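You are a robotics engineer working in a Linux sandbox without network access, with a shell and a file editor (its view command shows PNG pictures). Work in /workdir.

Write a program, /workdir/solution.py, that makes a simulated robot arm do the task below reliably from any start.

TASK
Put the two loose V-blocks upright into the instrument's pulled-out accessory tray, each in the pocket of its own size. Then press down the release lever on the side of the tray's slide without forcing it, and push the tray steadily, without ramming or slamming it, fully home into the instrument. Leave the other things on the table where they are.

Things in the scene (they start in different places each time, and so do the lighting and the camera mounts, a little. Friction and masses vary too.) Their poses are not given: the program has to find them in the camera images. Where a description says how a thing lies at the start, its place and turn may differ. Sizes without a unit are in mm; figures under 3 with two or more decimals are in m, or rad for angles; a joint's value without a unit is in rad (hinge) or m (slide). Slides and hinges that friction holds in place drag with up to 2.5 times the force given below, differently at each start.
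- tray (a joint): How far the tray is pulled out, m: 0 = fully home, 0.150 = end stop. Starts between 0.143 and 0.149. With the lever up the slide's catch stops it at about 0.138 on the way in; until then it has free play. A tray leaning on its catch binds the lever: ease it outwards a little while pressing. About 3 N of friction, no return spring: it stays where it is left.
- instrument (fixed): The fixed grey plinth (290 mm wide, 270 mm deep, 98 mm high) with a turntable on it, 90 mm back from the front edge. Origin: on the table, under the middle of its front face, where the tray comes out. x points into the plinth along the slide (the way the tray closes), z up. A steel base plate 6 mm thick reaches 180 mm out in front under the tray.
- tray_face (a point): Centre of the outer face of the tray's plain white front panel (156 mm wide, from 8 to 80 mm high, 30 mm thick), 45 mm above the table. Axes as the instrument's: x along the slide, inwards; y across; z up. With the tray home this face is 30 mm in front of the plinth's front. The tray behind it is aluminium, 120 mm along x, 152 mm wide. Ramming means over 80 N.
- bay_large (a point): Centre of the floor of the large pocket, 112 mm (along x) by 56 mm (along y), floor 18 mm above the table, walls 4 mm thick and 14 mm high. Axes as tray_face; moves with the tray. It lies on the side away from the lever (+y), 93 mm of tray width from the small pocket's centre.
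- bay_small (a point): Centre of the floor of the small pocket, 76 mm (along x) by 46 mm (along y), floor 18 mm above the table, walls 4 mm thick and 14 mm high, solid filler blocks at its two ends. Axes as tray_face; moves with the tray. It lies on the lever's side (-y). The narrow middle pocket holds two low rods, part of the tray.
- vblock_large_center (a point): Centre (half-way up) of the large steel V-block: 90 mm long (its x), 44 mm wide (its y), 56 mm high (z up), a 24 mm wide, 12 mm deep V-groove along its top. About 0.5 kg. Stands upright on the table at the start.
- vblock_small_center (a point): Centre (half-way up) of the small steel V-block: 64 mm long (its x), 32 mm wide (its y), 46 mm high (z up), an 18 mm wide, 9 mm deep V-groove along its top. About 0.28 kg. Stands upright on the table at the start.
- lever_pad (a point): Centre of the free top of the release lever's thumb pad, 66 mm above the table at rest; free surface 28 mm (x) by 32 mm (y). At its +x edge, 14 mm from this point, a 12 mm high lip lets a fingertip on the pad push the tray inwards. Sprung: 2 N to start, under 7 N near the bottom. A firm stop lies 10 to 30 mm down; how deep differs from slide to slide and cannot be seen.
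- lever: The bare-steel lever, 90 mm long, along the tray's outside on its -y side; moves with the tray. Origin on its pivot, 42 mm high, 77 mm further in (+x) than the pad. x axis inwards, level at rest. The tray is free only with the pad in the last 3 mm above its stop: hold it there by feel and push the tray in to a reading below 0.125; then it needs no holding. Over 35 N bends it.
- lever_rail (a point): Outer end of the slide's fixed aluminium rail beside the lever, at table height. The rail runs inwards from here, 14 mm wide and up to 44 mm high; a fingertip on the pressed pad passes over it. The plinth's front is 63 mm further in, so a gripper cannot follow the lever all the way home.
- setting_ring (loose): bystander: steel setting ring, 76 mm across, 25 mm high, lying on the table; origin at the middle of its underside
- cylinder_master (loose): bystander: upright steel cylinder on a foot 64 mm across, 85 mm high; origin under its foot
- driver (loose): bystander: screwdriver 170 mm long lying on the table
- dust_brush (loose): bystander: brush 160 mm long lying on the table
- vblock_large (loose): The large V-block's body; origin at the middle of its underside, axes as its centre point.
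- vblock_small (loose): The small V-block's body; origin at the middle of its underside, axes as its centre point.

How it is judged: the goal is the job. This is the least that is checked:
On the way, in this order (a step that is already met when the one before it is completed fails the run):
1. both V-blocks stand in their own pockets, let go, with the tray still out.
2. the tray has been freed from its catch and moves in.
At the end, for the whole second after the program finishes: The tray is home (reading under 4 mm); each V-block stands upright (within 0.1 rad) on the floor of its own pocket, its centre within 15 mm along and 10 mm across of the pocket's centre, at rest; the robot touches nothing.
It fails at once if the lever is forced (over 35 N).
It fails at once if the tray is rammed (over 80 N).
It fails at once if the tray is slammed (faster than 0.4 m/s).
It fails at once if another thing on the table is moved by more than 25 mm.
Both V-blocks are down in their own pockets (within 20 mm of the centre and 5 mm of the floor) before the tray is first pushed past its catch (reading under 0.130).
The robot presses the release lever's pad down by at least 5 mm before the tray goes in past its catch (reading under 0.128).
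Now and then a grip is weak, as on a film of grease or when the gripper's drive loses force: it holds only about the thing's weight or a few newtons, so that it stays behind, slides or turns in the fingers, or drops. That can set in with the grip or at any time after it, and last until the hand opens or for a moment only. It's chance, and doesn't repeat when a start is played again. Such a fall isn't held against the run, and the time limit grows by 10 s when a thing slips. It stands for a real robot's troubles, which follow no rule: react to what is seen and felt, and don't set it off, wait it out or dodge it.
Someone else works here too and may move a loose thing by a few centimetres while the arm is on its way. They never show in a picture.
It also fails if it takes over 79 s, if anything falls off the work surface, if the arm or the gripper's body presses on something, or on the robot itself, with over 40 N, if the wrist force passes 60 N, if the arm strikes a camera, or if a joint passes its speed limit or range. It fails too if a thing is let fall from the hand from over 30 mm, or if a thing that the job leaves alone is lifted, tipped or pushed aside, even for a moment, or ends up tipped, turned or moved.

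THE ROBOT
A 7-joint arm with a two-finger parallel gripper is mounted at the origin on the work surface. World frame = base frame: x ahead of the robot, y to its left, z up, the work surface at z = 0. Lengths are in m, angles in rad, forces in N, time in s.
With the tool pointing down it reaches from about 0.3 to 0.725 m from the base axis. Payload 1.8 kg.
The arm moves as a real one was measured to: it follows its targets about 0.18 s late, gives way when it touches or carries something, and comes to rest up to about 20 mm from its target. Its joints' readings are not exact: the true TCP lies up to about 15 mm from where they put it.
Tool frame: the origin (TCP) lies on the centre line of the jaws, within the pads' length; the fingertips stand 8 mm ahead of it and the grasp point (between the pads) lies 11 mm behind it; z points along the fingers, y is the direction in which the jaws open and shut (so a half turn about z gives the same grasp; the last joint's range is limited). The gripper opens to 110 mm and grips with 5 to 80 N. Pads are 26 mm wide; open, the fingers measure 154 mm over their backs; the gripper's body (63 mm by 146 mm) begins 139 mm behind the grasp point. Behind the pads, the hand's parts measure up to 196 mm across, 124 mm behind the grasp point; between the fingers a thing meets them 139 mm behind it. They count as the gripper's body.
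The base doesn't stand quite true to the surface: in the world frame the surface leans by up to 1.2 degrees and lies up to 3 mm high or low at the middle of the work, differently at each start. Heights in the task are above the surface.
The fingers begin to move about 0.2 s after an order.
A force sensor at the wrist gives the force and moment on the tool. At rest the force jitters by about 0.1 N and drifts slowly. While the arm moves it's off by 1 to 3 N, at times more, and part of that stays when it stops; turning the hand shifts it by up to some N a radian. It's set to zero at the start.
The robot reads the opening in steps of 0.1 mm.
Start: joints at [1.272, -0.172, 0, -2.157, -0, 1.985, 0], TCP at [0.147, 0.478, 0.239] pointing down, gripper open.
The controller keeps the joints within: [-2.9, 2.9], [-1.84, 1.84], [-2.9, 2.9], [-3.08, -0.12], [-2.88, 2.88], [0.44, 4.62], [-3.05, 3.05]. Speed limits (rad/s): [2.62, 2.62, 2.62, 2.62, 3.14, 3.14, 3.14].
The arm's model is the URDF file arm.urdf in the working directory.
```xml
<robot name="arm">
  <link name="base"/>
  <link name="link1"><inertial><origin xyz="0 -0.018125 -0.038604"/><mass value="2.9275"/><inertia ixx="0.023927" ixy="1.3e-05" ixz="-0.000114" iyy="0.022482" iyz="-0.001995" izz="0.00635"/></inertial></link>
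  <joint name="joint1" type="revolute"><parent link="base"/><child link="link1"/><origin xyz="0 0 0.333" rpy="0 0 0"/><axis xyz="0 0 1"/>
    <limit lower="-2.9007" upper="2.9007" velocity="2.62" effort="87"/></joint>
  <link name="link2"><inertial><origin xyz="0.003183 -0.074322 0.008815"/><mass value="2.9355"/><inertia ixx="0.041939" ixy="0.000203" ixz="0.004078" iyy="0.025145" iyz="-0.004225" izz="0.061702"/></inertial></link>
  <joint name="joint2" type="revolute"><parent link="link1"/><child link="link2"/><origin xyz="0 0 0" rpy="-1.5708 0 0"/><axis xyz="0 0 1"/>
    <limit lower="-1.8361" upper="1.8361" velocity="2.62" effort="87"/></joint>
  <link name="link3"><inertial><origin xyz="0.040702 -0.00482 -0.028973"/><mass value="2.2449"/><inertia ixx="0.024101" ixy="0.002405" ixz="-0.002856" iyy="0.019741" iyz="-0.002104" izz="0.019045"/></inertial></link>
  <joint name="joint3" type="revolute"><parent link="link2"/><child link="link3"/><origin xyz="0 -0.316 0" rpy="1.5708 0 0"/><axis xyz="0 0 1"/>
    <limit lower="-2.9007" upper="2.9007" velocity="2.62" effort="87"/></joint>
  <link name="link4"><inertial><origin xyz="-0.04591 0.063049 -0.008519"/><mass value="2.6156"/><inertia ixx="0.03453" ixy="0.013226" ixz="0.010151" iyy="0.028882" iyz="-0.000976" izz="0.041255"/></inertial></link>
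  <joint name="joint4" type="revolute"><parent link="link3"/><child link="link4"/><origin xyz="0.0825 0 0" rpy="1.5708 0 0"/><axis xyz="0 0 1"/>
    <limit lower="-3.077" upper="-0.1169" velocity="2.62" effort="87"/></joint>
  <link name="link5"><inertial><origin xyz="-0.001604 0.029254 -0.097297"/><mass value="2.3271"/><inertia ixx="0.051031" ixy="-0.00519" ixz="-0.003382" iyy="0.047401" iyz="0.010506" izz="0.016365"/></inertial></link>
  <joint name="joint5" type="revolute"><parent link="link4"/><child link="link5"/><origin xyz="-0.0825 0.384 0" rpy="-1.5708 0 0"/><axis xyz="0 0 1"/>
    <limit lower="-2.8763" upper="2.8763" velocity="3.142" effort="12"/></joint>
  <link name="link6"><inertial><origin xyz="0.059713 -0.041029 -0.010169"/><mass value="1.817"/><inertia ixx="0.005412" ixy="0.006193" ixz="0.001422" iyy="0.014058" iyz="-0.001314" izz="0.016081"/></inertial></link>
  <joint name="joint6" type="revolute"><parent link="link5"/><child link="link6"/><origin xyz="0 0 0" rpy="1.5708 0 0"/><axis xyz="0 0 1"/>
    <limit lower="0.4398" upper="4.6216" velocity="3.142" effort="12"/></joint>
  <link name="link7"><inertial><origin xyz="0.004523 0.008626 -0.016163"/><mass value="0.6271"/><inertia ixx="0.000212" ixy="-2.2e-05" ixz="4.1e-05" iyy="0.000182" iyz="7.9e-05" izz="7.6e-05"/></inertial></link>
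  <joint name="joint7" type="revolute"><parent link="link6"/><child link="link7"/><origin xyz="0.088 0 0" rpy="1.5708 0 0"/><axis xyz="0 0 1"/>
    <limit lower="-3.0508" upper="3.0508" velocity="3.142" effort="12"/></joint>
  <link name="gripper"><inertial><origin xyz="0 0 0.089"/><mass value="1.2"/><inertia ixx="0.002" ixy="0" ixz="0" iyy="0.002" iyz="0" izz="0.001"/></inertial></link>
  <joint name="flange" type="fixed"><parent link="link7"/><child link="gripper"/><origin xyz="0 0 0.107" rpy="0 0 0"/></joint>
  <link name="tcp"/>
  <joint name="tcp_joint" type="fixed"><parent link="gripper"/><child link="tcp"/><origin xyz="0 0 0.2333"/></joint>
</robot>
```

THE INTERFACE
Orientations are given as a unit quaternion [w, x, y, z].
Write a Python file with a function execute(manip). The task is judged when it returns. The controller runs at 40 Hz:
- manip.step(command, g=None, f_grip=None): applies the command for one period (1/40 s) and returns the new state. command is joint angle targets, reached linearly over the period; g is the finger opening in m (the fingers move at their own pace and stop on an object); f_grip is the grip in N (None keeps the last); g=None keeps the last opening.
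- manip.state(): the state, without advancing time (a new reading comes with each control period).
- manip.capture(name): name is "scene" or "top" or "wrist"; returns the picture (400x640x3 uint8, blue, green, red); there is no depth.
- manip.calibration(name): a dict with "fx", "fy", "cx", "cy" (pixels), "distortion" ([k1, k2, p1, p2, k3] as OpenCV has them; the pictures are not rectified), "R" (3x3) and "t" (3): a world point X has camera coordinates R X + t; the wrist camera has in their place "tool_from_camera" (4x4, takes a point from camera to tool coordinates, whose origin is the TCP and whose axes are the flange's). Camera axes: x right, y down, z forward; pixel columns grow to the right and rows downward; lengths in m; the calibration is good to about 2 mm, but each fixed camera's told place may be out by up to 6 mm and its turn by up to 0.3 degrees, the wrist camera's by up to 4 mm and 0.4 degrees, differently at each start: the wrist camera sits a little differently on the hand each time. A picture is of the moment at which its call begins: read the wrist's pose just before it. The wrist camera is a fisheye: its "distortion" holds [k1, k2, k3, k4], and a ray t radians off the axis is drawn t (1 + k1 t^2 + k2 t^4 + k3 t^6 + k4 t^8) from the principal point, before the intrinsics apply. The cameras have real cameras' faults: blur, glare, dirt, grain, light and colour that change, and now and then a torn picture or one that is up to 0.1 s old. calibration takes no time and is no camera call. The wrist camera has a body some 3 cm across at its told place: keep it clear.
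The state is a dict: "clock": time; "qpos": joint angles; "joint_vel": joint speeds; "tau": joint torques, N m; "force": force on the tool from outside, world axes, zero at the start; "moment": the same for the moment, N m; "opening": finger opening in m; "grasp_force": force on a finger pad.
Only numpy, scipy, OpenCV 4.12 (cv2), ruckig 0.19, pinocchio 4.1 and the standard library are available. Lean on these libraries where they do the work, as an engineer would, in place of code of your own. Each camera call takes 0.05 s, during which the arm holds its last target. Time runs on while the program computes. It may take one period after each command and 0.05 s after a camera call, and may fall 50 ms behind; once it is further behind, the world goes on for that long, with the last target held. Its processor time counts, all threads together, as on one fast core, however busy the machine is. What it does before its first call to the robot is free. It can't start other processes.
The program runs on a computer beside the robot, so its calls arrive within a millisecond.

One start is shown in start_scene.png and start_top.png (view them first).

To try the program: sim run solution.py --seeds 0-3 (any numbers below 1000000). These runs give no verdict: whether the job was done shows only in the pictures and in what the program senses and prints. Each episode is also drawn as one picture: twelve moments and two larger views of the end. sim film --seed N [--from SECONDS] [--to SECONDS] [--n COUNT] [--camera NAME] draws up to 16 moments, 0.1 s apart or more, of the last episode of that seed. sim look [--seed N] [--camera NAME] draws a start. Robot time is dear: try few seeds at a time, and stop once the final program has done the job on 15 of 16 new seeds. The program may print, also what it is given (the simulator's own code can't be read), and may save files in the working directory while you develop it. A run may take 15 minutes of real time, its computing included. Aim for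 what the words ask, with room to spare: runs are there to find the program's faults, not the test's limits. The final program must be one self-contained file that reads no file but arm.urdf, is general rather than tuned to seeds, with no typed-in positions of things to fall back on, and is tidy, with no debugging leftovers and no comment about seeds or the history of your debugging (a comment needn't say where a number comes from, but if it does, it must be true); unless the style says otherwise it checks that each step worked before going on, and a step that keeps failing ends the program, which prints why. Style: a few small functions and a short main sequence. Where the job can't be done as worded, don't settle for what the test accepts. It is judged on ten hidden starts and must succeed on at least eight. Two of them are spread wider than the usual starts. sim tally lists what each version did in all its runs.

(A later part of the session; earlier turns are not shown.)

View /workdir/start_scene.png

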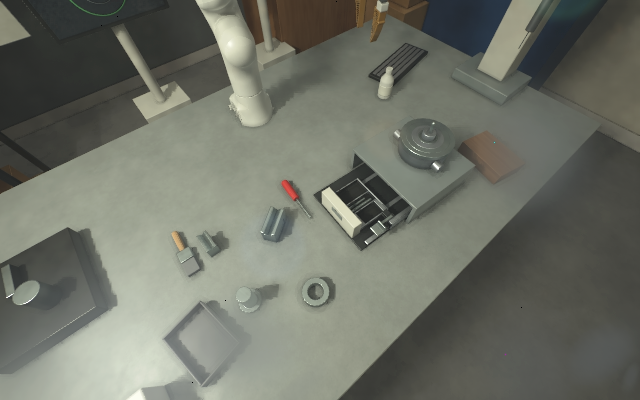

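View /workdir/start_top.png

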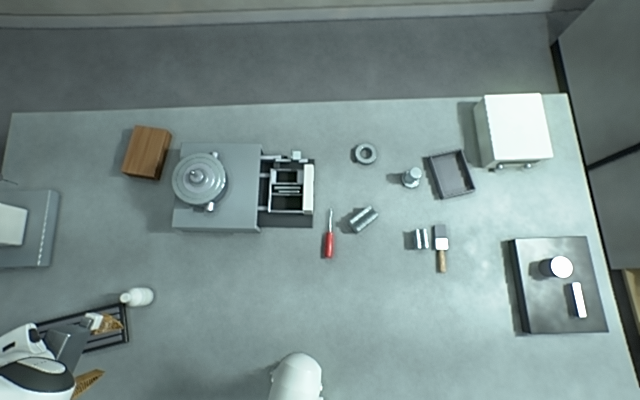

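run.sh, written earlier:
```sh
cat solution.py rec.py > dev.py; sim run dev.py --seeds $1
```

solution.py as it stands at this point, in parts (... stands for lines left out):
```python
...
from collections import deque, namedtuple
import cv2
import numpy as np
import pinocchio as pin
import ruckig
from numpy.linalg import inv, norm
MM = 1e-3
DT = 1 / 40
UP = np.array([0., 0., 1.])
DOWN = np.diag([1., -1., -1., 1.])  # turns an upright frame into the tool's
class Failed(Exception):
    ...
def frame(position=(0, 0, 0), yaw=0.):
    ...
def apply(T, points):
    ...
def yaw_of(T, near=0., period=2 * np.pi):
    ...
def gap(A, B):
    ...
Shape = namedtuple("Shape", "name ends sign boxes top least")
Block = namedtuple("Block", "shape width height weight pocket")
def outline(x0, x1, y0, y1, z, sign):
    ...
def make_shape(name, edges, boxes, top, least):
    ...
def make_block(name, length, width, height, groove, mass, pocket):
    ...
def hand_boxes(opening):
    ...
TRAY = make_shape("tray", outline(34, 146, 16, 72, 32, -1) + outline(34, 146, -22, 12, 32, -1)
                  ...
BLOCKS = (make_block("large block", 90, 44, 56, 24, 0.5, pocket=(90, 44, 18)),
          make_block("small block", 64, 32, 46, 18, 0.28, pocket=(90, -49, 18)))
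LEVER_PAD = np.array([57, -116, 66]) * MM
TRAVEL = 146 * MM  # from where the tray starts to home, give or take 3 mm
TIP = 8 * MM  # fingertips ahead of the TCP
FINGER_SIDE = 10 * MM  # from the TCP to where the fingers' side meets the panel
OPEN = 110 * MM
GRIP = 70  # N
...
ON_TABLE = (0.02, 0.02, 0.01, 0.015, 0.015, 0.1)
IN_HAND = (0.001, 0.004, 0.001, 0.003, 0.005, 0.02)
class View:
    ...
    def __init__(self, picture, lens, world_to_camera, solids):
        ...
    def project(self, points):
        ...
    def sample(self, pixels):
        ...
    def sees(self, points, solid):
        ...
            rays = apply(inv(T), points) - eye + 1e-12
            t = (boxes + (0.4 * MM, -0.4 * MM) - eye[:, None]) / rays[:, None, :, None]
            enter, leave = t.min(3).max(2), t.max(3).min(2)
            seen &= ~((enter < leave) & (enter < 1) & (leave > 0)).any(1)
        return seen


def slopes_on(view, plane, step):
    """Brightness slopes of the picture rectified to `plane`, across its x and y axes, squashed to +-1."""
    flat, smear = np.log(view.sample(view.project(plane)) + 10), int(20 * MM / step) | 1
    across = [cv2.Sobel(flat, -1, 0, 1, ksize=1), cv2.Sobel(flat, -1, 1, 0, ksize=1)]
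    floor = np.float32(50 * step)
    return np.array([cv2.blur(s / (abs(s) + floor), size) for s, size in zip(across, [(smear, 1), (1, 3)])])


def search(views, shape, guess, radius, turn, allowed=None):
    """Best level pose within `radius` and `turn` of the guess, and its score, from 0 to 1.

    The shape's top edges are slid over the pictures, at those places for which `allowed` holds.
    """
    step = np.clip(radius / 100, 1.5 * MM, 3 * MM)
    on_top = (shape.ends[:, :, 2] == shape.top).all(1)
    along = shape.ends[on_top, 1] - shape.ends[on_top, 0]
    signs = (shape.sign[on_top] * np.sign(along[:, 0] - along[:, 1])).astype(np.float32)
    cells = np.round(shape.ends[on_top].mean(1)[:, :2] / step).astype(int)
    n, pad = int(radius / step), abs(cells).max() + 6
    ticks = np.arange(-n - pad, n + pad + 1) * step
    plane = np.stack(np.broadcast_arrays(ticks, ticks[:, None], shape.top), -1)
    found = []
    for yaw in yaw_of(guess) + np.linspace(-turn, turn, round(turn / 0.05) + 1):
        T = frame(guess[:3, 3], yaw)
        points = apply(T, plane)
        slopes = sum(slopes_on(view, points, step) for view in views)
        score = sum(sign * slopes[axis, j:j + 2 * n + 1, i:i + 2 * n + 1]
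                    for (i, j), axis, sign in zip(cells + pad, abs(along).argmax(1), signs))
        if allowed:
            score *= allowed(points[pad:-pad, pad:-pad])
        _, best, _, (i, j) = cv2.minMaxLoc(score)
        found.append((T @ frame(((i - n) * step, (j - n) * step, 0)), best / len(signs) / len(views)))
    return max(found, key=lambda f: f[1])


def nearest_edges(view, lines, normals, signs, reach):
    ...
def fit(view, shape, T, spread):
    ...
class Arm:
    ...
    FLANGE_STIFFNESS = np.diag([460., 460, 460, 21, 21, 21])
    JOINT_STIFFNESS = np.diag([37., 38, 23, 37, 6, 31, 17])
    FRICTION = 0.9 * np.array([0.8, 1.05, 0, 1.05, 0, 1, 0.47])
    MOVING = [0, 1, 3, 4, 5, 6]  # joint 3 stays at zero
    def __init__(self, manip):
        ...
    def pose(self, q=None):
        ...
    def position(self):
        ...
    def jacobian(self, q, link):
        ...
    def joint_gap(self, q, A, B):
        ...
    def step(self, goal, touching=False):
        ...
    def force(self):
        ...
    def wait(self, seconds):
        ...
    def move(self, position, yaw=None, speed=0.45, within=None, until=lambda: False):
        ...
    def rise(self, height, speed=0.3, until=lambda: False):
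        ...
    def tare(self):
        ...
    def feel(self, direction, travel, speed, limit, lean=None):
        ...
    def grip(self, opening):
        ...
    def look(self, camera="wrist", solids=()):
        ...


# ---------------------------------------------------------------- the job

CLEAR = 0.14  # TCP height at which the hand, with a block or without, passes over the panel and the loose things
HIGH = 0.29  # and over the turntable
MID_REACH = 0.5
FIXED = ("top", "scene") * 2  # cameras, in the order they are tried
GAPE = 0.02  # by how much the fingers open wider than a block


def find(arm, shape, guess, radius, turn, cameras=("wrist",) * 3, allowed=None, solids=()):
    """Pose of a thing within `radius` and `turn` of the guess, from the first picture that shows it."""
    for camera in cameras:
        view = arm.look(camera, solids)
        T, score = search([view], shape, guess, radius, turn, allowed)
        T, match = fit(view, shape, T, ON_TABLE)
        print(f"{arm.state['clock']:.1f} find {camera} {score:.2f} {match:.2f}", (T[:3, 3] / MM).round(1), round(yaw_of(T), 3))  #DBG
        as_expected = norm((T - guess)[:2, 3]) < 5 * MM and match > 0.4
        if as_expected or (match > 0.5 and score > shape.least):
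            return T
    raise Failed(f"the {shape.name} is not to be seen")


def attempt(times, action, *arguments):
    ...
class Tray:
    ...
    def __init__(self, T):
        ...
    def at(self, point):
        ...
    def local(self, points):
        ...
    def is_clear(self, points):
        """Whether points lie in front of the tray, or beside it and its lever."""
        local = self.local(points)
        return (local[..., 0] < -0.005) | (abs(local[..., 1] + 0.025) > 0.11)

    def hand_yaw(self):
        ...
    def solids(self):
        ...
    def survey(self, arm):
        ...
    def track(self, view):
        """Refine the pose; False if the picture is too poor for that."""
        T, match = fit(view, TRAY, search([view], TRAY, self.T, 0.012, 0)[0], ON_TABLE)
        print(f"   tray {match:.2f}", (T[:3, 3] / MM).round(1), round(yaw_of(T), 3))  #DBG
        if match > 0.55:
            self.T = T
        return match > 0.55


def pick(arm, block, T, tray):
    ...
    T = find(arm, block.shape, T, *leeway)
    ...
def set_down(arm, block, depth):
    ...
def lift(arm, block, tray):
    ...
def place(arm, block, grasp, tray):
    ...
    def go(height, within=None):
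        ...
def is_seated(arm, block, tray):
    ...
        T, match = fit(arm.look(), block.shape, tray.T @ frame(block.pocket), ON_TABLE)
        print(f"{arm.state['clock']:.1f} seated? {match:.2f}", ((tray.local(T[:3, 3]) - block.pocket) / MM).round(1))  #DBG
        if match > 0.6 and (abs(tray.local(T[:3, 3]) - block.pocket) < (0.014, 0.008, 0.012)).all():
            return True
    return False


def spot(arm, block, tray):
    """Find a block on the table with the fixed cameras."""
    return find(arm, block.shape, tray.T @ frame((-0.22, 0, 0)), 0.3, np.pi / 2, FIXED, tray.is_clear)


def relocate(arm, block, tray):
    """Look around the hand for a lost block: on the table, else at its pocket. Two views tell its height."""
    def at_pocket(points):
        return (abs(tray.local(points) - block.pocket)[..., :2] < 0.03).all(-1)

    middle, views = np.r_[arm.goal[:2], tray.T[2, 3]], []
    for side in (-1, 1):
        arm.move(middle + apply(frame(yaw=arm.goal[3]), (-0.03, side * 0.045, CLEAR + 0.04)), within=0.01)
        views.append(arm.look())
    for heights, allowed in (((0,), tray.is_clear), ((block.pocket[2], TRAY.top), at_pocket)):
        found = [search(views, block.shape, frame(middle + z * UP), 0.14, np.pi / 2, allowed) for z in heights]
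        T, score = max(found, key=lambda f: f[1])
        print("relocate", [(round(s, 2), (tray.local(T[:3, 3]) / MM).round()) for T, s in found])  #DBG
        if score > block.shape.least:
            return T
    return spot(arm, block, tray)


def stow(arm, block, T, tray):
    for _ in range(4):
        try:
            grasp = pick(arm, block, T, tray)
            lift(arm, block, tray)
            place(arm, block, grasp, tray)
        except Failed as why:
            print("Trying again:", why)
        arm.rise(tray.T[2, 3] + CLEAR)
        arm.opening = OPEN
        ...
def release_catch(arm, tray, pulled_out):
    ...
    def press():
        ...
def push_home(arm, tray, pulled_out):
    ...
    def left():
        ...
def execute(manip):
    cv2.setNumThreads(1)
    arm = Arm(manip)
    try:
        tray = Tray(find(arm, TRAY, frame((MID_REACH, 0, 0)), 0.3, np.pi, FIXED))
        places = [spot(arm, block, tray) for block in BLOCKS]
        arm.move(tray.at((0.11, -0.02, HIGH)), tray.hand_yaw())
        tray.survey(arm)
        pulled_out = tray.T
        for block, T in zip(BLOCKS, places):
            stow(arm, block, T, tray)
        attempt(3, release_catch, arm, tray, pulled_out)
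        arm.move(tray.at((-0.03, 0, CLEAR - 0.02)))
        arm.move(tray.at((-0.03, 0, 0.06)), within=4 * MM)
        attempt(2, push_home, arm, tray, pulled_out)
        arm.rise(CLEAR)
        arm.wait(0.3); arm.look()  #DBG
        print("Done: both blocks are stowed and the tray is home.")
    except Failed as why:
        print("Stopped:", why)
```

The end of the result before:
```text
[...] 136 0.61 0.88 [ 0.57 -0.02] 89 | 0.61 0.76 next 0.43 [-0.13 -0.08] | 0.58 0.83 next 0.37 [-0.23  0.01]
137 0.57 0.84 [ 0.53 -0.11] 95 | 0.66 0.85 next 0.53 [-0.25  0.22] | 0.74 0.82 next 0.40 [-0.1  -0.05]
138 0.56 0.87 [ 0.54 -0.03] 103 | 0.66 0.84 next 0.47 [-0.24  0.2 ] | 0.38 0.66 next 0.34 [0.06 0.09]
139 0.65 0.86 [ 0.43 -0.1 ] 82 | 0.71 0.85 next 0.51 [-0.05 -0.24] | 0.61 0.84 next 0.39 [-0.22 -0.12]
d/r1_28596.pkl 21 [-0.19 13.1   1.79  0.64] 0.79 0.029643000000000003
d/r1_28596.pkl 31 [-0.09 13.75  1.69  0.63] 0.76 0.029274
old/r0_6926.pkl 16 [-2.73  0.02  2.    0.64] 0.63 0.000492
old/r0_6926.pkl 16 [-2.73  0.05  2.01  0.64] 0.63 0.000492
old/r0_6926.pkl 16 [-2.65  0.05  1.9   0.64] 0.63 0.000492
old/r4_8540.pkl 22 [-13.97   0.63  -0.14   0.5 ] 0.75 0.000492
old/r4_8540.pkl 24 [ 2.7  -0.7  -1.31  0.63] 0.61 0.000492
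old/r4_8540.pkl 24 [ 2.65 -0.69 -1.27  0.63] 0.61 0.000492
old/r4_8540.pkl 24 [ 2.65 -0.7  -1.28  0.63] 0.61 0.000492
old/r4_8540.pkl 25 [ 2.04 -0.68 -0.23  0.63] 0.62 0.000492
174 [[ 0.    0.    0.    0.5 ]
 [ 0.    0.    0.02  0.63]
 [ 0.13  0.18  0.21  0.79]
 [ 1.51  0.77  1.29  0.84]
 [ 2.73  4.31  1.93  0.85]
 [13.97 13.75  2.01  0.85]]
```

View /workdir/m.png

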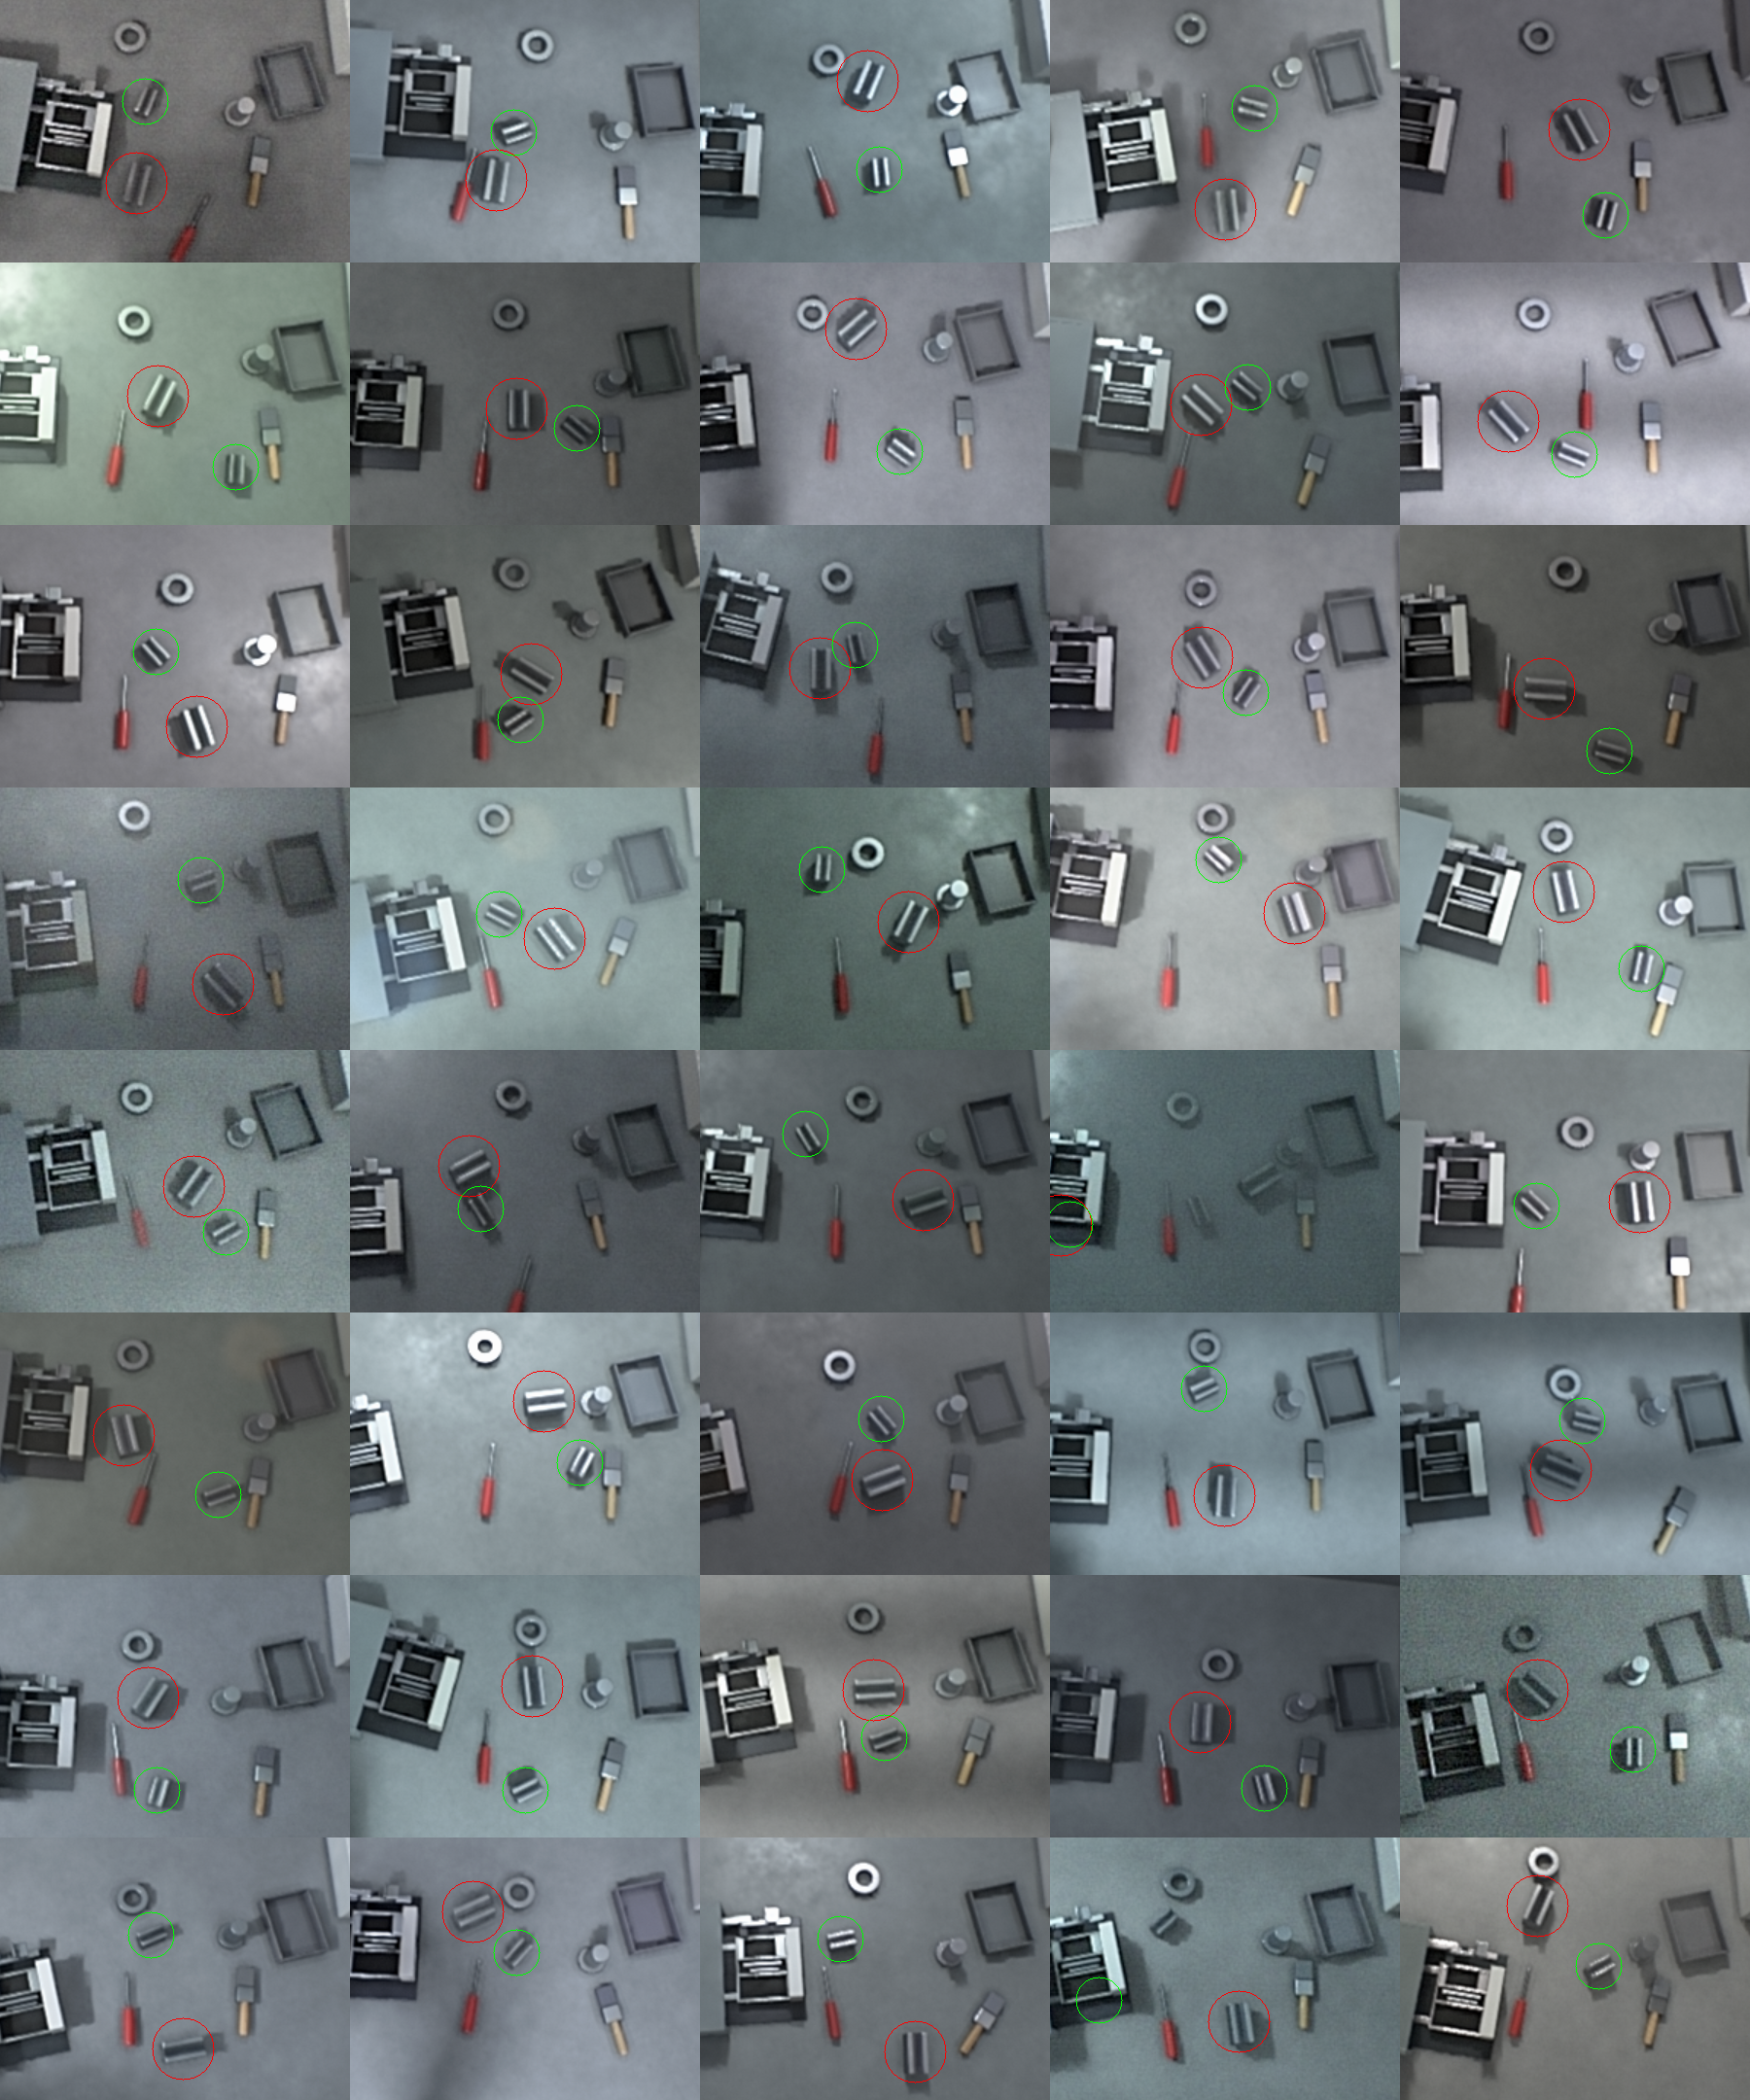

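```bash
cd /workdir; python3 - <<'E'
s=open('solution.py').read()
def rep(a,b):
    global s
    assert a in s,a
    s=s.replace(a,b)
def between(a,b,new):
    global s
    i=s.index(a); j=s.index(b,i); s=s[:i]+new+s[j:]
rep('''in front of the tray, or beside it and its lever."""''','''in front of the instrument or beside it."""''')
rep("(local[..., 0] < -0.005) | (abs(local[..., 1] + 0.025) > 0.11)","(local[..., 0] < -0.01) | (abs(local[..., 1]) > 0.145)")
rep('''        T, match = fit(view, TRAY, search([view], TRAY, self.T, 0.012, 0)[0], ON_TABLE)
''','''        guesses = self.T, search([view], TRAY, self.T, 0.012, 0)[0]
        T, match = best(fit(view, TRAY, guess, ON_TABLE) for guess in guesses)
''')
rep("def slopes_on(",'''def best(candidates):
    return max(candidates, key=lambda candidate: candidate[1])


def slopes_on(''')
rep('''        _, best, _, (i, j) = cv2.minMaxLoc(score)
        found.append((T @ frame(((i - n) * step, (j - n) * step, 0)), best / len(signs) / len(views)))
    return max(found, key=lambda f: f[1])''','''        _, peak, _, (i, j) = cv2.minMaxLoc(score)
        found.append((T @ frame(((i - n) * step, (j - n) * step, 0)), peak / len(signs) / len(views)))
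    return best(found)''')
rep('cameras=("wrist",) * 3, allowed=None, solids=()):','cameras=("wrist",) * 3, solids=()):')
rep("search([view], shape, guess, radius, turn, allowed)","search([view], shape, guess, radius, turn)")
between("def spot(","def stow(",'''def spot(arm, block, tray):
    """The likeliest place of a block on the table, by the fixed cameras."""
    found = [search([arm.look(camera)], block.shape, frame(tray.at(BENCH)), 0.3, np.pi / 2, tray.is_clear)
                for camera in FIXED]
    print("spot", [(round(s, 2), (tray.local(T[:3, 3]) / MM).round()) for T, s in found])  #DBG
    return best(found)[0]


def relocate(arm, block, tray):
    """Look for a lost block, first around the hand and then all over the bench. Two views tell its height."""
    def at_pocket(points):
        return (abs(tray.local(points) - block.pocket)[..., :2] < 0.03).all(-1)

    here = np.r_[arm.goal[:2], tray.T[2, 3]]
    for middle, yaw, radius, height in ((here, arm.goal[3], 0.14, 0.18), (tray.at(BENCH), 0, 0.28, 0.25)):
        views = []
        for side in (-1, 1):
            arm.move(middle + apply(frame(yaw=yaw), (-radius / 4, side * 0.045, height)), yaw, within=0.01)
            views.append(arm.look())
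        for levels, allowed in (((0,), tray.is_clear), ((block.pocket[2], TRAY.top), at_pocket)):
            T, score = best(search(views, block.shape, frame(middle + z * UP), radius, np.pi / 2, allowed) for z in levels)
            print(f"{arm.state['clock']:.1f} relocate", radius, round(score, 2), (tray.local(T[:3, 3]) / MM).round())  #DBG
            if score > block.shape.least:
                return T
    raise Failed(f"the {block.shape.name} is lost or has toppled")


''')
rep('FIXED = ("top", "scene") * 2  # cameras, in the order they are tried','BENCH = (-0.22, 0, 0)  # middle of the area searched for the blocks, in the tray\'s frame\nFIXED = ("top", "scene")')
rep("np.pi, FIXED))","np.pi, FIXED * 2))")
rep("arm.wait(0.3); arm.look()  #DBG","arm.wait(0.3); arm.look(); arm.move((0.2, 0.45, HIGH), 1.0, within=0.01); arm.look('top')  #DBG")
rep("arm.rise(CLEAR)\n","arm.rise(CLEAR)\n        arm.rise(HIGH)  #DBG\n")
open('solution.py','w').write(s)
E
cat > diff.py <<'E'
import sys,glob,pickle,cv2,numpy as np
ims=[]
for f in sorted(glob.glob('d/r*')):
    o=pickle.load(open(f,'rb')); T=[s[2] for s in o['shots'] if s[0]=='top']
    a,b=[cv2.cvtColor(t,6)[90:300,170:500].astype(float) for t in (T[0],T[-1])]; a*=120/a.mean(); b*=120/b.mean()
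    ims.append(cv2.resize(np.dstack([a,a,b]).clip(0,255).astype(np.uint8),None,fx=1.9,fy=1.9,interpolation=cv2.INTER_CUBIC))
while len(ims)%3: ims.append(0*ims[0])
cv2.imwrite('m.png',np.vstack([np.hstack(ims[i:i+3]) for i in range(0,len(ims),3)]))
E
rm d/r*; sh run.sh 123,138,118,101,102,115 2>&1 | grep -v "  tray"; python3 diff.py
```

View /workdir/m.png

```text
seed 123: ran (51.08 s, 1.02 s of it while the program computed)
  peaks (forces smoothed over 0.04 s; joint_speed as a share of its limit): {'wrist_N': 23.75, 'joint_speed': 0.46}; upsets: ['vblock_large was moved 18 mm at 5.8 s']
  printed:
    0.0 find top 0.63 0.86 [518.   19.1   3. ] 1.448
    spot [(0.5, array([-362.,  -55.,    1.])), (0.59, array([-368.,  -52.,    1.]))]
    spot [(0.39, array([-224.,   28.,    0.])), (0.43, array([-229.,   32.,    0.]))]
    4.8 find wrist 0.86 0.86 [524.3   3.1   9.1] 1.469
    6.8 find wrist 0.80 0.83 [ 536.9 -368.2    1.1] -1.034
    7.9 find wrist 0.81 0.77 [ 537.7 -367.1    2. ] -1.031
    grasp 0.041697000000000005 69.88290741207805 [-1.2 -0.6 36.5]
    13.3 held 0.59 [-0.9 -1.1 36.7] -0.006 [-5.  -2.8 32.9]
    14.1 held 0.57 [-0.8 -0.9 36.8] -0.004 [ 2.   1.3 28.3]
    15.1 held 0.56 [-0.9 -1.  36.9] -0.007 [ 1.3  0.9 25.6]
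    down [ 1.9 -3.1 -3.4]
    18.7 seated? 0.82 [ 1.1 -1.1 -6.2]
    20.4 find wrist 0.81 0.85 [ 459.6 -215.7    2.1] 0.342
    21.4 find wrist 0.79 0.79 [ 460.3 -213.     2.9] 0.342
    grasp 0.029643000000000003 69.99540734451595 [-0.3  1.5 31.1]
    26.3 held 0.59 [ 0.3 -1.2 31.5] -0.014 [ 4.4  0.1 38.5]
    27.1 held 0.59 [ 0.2 -1.2 31.2] -0.006 [-1.8 -0.4 25.6]
    down [-1.7 -2.3  1.6]
    30.6 seated? 0.78 [-3.3 -1.2  1.8]
    34.6 pressed [  48.7 -116.5   56.2] [-2.3  2.1 10.6]
    36.6 pushed [  83.2 -118.1   56.3] [ -5.6 -11.4  15.1]
    38.7 find wrist 0.39 0.79 [527.4  37.9   9.8] 1.469
    moved [0.03489625 0.0004125  0.00108621]
    44.1 home True -4.2 [ -0.1 -22.5   2.7]
    Done: both blocks are stowed and the tray is home.
    saved d/r3_4710.pkl
seed 138: ran (38.03 s, 2.55 s of it while the program computed)
  peaks (forces smoothed over 0.04 s; joint_speed as a share of its limit): {'wrist_N': 6.9, 'joint_speed': 0.71}
  printed:
    0.0 find top 0.62 0.88 [557.4 -34.8  -4.1] 1.752
    spot [(0.64, array([-239.,  205.,   -1.])), (0.55, array([-238.,  208.,   -1.]))]
    spot [(0.34, array([-371.,  205.,   -1.])), (0.64, array([-120.,  -63.,    1.]))]
    4.7 find wrist 0.84 0.81 [569.6 -43.9   2. ] 1.766
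    6.6 find wrist 0.70 0.74 [ 394.4 -316.7    1.9] 0.092
    7.6 find wrist 0.67 0.71 [ 396.2 -315.9   -0.7] 0.09
    grasp 0.04182 69.80264858474186 [ 0.6  0.9 36.1]
    12.7 held 0.39 [ 0.6 -2.  35.9] 0.022 [-5.5 -3.8 35.1]
    13.5 held 0.41 [ 1.9 -1.9 36.2] 0.025 [-1.7  0.9 26.7]
    down [-1.3 -1.  -5.8]
    17.6 seated? 0.81 [-3.  -4.9 -2. ]
    19.0 find wrist 0.77 0.80 [ 649.  -146.3   -1.6] -0.82
    20.0 find wrist 0.68 0.68 [ 650.6 -145.7   -3.9] -0.809
    grasp 0.029643000000000003 69.81755713379698 [-1.2 -0.3 31.7]
    24.7 held 0.45 [-2.1  2.7 31.1] 0.004 [ 5.5  3.6 39.5]
    26.5 held 0.46 [-2.3  2.8 31. ] 0.003 [ 0.4 -1.  25.3]
    down [-1.6  0.5  7.3]
    29.7 seated? 0.44 [-3.6  0.5  0.2]
    29.7 seated? 0.41 [-4.1  0.3  0.5]
    29.8 seated? 0.40 [-3.   0.1 -4.8]
    32.1 relocate 0.14 0.22 [-17.  54.   1.]
    32.1 relocate 0.14 0.42 [ 85. -24.  31.]
    35.9 relocate 0.28 0.38 [-480.    7.    2.]
    35.9 relocate 0.28 0.29 [ 76. -25.  29.]
    Stopped: the small block is lost or has toppled
    saved d/r0_4716.pkl
seed 118: ran (53.27 s, 1.02 s of it while the program computed)
  peaks (forces smoothed over 0.04 s; joint_speed as a share of its limit): {'wrist_N': 23.36, 'joint_speed': 0.38}; upsets: ['vblock_large was moved 15 mm at 6.0 s']
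  printed:
    0.0 find top 0.56 0.86 [577.   -0.9   1.2] 1.455
    spot [(0.59, array([-398.,   -5.,    1.])), (0.5, array([-404.,   -9.,    1.]))]
    spot [(0.61, array([-210., -110.,   -0.])), (0.47, array([-221., -108.,   -0.]))]
    4.8 find wrist 0.73 0.77 [587.8 -12.5   3.3] 1.477
    6.9 find wrist 0.60 0.71 [ 520.9 -409.    -1.2] 0.312
    7.9 find wrist 0.69 0.67 [ 521.4 -407.2   -1.5] 0.312
    grasp 0.041697000000000005 69.89892256075109 [ 0.1  0.2 35.8]
    13.3 held 0.51 [ 1.5 -0.4 36.1] -0.001 [-4.7 -2.6 36.1]
    14.1 held 0.50 [-1.4 -0.4 35.9] -0.004 [ 4.   0.2 27.3]
    15.3 held 0.49 [-1.2 -0.4 36. ] -0.004 [ 0.7 -0.2 25.9]
    down [ 0.1 -0.4 -0.2]
    18.7 seated? 0.85 [-0.1 -1.2 -2.4]
    20.4 find wrist 0.74 0.76 [ 666.1 -239.1   -1.4] 0.836
    22.4 find wrist 0.68 0.68 [ 667.  -236.3   -2.5] 0.836
    grasp 0.029643000000000003 69.91269651248473 [-0.4  0.8 31.4]
    27.3 held 0.48 [-1.3  0.2 30.2] 0.013 [ 6.6  0.9 37.7]
    29.1 held 0.52 [-1.4 -0.6 30.7] -0.001 [ 0.8 -1.2 24.3]
    down [-0.2 -0.8 -4.5]
    32.7 seated? 0.84 [-1.3 -1.8 -5.4]
    36.8 pressed [  47.4 -116.7   55. ] [-2.7  1.6 10.8]
    38.9 pushed [  82.  -118.    55.2] [-6.4 -9.4 15.6]
    41.0 find wrist 0.39 0.75 [590.5  23.1   3.1] 1.473
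    moved [0.03568358 0.00066365 0.00011197]
    46.2 home True -0.7 [ -0.2 -22.4   2.8]
    Done: both blocks are stowed and the tray is home.
    saved d/r2_4717.pkl
seed 101: ran (49.7 s, 0.95 s of it while the program computed)
  peaks (forces smoothed over 0.04 s; joint_speed as a share of its limit): {'wrist_N': 23.55, 'joint_speed': 0.69}
  printed:
    0.0 find top 0.56 0.85 [ 580.  -109.6   -2.5] 1.608
    spot [(0.69, array([-69., 170.,   2.])), (0.59, array([-73., 165.,   2.]))]
    spot [(0.68, array([-112.,   61.,    1.])), (0.53, array([-112.,   54.,    1.]))]
    4.6 find wrist 0.79 0.86 [ 586.3 -118.9    4.6] 1.635
    6.4 find wrist 0.82 0.84 [ 409.4 -196.2   -2.4] -0.044
    7.5 find wrist 0.58 0.57 [ 409.9 -194.7   -1. ] -0.051
    grasp 0.041697000000000005 69.77527279141214 [-0.8 -1.  35.9]
    12.4 held 0.54 [ 1.5  0.6 36. ] -0.022 [-6.3 -1.8 36.6]
    13.2 held 0.58 [ 1.2  0.7 36.1] -0.021 [-2.  -0.5 23.6]
    13.9 held 0.58 [ 1.4  0.6 36.2] -0.02 [-0.5 -0.8 26.7]
    down [ 0.4  0.8 -2.4]
    17.7 seated? 0.69 [-2.   2.6 -0.1]
    19.1 find wrist 0.70 0.76 [ 524.3 -234.     1.7] -1.106
    20.2 find wrist 0.42 0.53 [ 524.7 -232.7    4.1] -1.086
    grasp 0.02952 69.95447085297201 [-1.6 -0.4 31.4]
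    24.7 held 0.61 [-1.8  0.8 31. ] 0.003 [ 5.8  0.8 38. ]
    25.6 held 0.66 [-2.   0.9 31.1] -0.003 [ 0.3 -0.2 22.8]
    down [-0.3 -0.5 -2.4]
    29.2 seated? 0.84 [-4.5 -0.5  1. ]
    33.2 pressed [  49.2 -116.5   59.4] [-2.5  1.8 10.9]
    35.4 pushed [  83.7 -118.6   60.1] [ -3.8 -10.9  14.5]
    37.4 find wrist 0.44 0.73 [582.8 -83.1   5.2] 1.632
    moved [0.03597068 0.00118078 0.00142177]
    42.8 home True -3.2 [  4.  -22.4  -0.6]
    Done: both blocks are stowed and the tray is home.
    saved d/r1_4715.pkl
seed 102: ran (50.08 s, 1.0 s of it while the program computed)
  peaks (forces smoothed over 0.04 s; joint_speed as a share of its limit): {'wrist_N': 23.24, 'joint_speed': 0.7}; upsets: ['vblock_large was moved 26 mm at 5.7 s']
  printed:
    0.0 find top 0.55 0.89 [469.4  -8.    3.6] 1.492
    spot [(0.77, array([-244., -207.,    0.])), (0.64, array([-249., -205.,    0.]))]
    spot [(0.76, array([-275.,    8.,    1.])), (0.56, array([-282.,   10.,    1.]))]
    4.8 find wrist 0.75 0.75 [ 4.73e+02 -2.33e+01 -3.00e-01] 1.515
    6.6 find wrist 0.59 0.69 [ 628.9 -276.2   -1.8] -0.411
    7.9 find wrist 0.53 0.65 [ 628.2 -274.5   -3.3] -0.407
    grasp 0.041697000000000005 69.9325295592007 [-0.6  0.1 36.2]
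    12.9 held 0.51 [ 0.2 -0.8 36.1] 0.007 [-4.6 -1.9 35.5]
    13.8 held 0.47 [-0.1 -0.7 36. ] 0.002 [ 0.7  0.6 26.8]
    down [ 1.2 -0.2 -0.5]
    17.2 seated? 0.77 [-1.   0.1 -2.1]
    19.1 find wrist 0.81 0.82 [ 431.1 -296.7   -4.2] 0.068
    20.1 find wrist 0.67 0.71 [ 433.3 -294.9   -6.9] 0.072
    grasp 0.029643000000000003 69.98358679781006 [ 0.1  0.9 31.2]
    25.2 held 0.55 [-0.1 -0.6 30.5] -0.005 [ 4.4  0.2 39.3]
    26.0 held 0.46 [-0.1 -0.5 30.6] 0.002 [-0.5 -0.  24.8]
    down [ 0.1 -2.3 -0.3]
    29.5 seated? 0.81 [-1.5 -1.5 -1.4]
    33.1 pressed [  49.3 -116.8   62.5] [-3.2  1.9 11.1]
    33.5 eased [  45.9 -118.2   61.6] [-2.5  3.6 11.6]
    35.6 pushed [  80.2 -120.8   61.6] [ -3.2 -10.2  15.7]
    37.7 find wrist 0.41 0.81 [474.3  15.5   0.8] 1.513
    moved [0.03879295 0.00093411 0.00140722]
    43.1 home True -6.8 [  0.4 -22.2   2.1]
    Done: both blocks are stowed and the tray is home.
    saved d/r4_8834.pkl
seed 115: ran (50.4 s, 0.92 s of it while the program computed)
  peaks (forces smoothed over 0.04 s; joint_speed as a share of its limit): {'wrist_N': 23.54, 'joint_speed': 0.53}
  printed:
    0.0 find top 0.54 0.81 [489.3 -63.1  -3.4] 1.704
    spot [(0.49, array([-278.,  162.,   -1.])), (0.41, array([-289.,  161.,   -1.]))]
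    spot [(0.44, array([-270.,  -79.,   -0.])), (0.56, array([-275.,  -81.,   -0.]))]
    4.5 find wrist 0.85 0.83 [497.4 -76.7  -2.3] 1.723
    6.4 find wrist 0.81 0.79 [ 360.2 -371.7   -4.5] 0.762
    7.4 find wrist 0.77 0.74 [ 360.9 -370.2   -4.1] 0.765
    grasp 0.04182 69.86516205657153 [-0.8  0.6 36.1]
    12.5 held 0.49 [-1.7 -0.8 35.9] -0.007 [-5.4 -3.2 35.3]
    13.3 held 0.45 [-1.2 -0.8 36.1] 0.002 [-1.6  0.4 28.1]
    down [-1.7  0.  -5.6]
    17.1 seated? 0.80 [-1.2  0.8 -7.3]
    18.9 find wrist 0.70 0.69 [ 6.011e+02 -3.344e+02  1.000e-01] -1.182
    19.9 find wrist 0.66 0.66 [ 601.2 -332.1   -0.8] -1.174
    grasp 0.029643000000000003 69.80342074177031 [-0.6  0.1 31.4]
    24.9 held 0.54 [-1.6 -0.9 31. ] -0.002 [ 5.2 -0.5 38.3]
    26.6 held 0.62 [-1.8 -0.8 31. ] -0.0 [ 0.1 -0.5 24.3]
    down [-2.3 -1.3 -2.6]
    30.2 seated? 0.76 [-4.1 -0.6 -1.2]
    34.1 pressed [  47.6 -118.    57.8] [-2.4  1.4 11.2]
    36.2 pushed [  81.9 -121.8   58.9] [ -1.9 -11.1  14.6]
    38.3 find wrist 0.42 0.79 [491.4 -41.4  -1.8] 1.722
    moved [0.03572711 0.00062747 0.00107911]
    43.5 home True -3.1 [  4.6 -21.6  -2.1]
    Done: both blocks are stowed and the tray is home.
    saved d/r5_9244.pkl
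seed 101 drawn, picture: /workdir/pics/film_26_101.png
seed 102 drawn, picture: /workdir/pics/film_26_102.png
seed 115 drawn, picture: /workdir/pics/film_26_115.png
seed 118 drawn, picture: /workdir/pics/film_26_118.png
seed 123 drawn, picture: /workdir/pics/film_26_123.png
seed 138 drawn, picture: /workdir/pics/film_26_138.png
6 run
```

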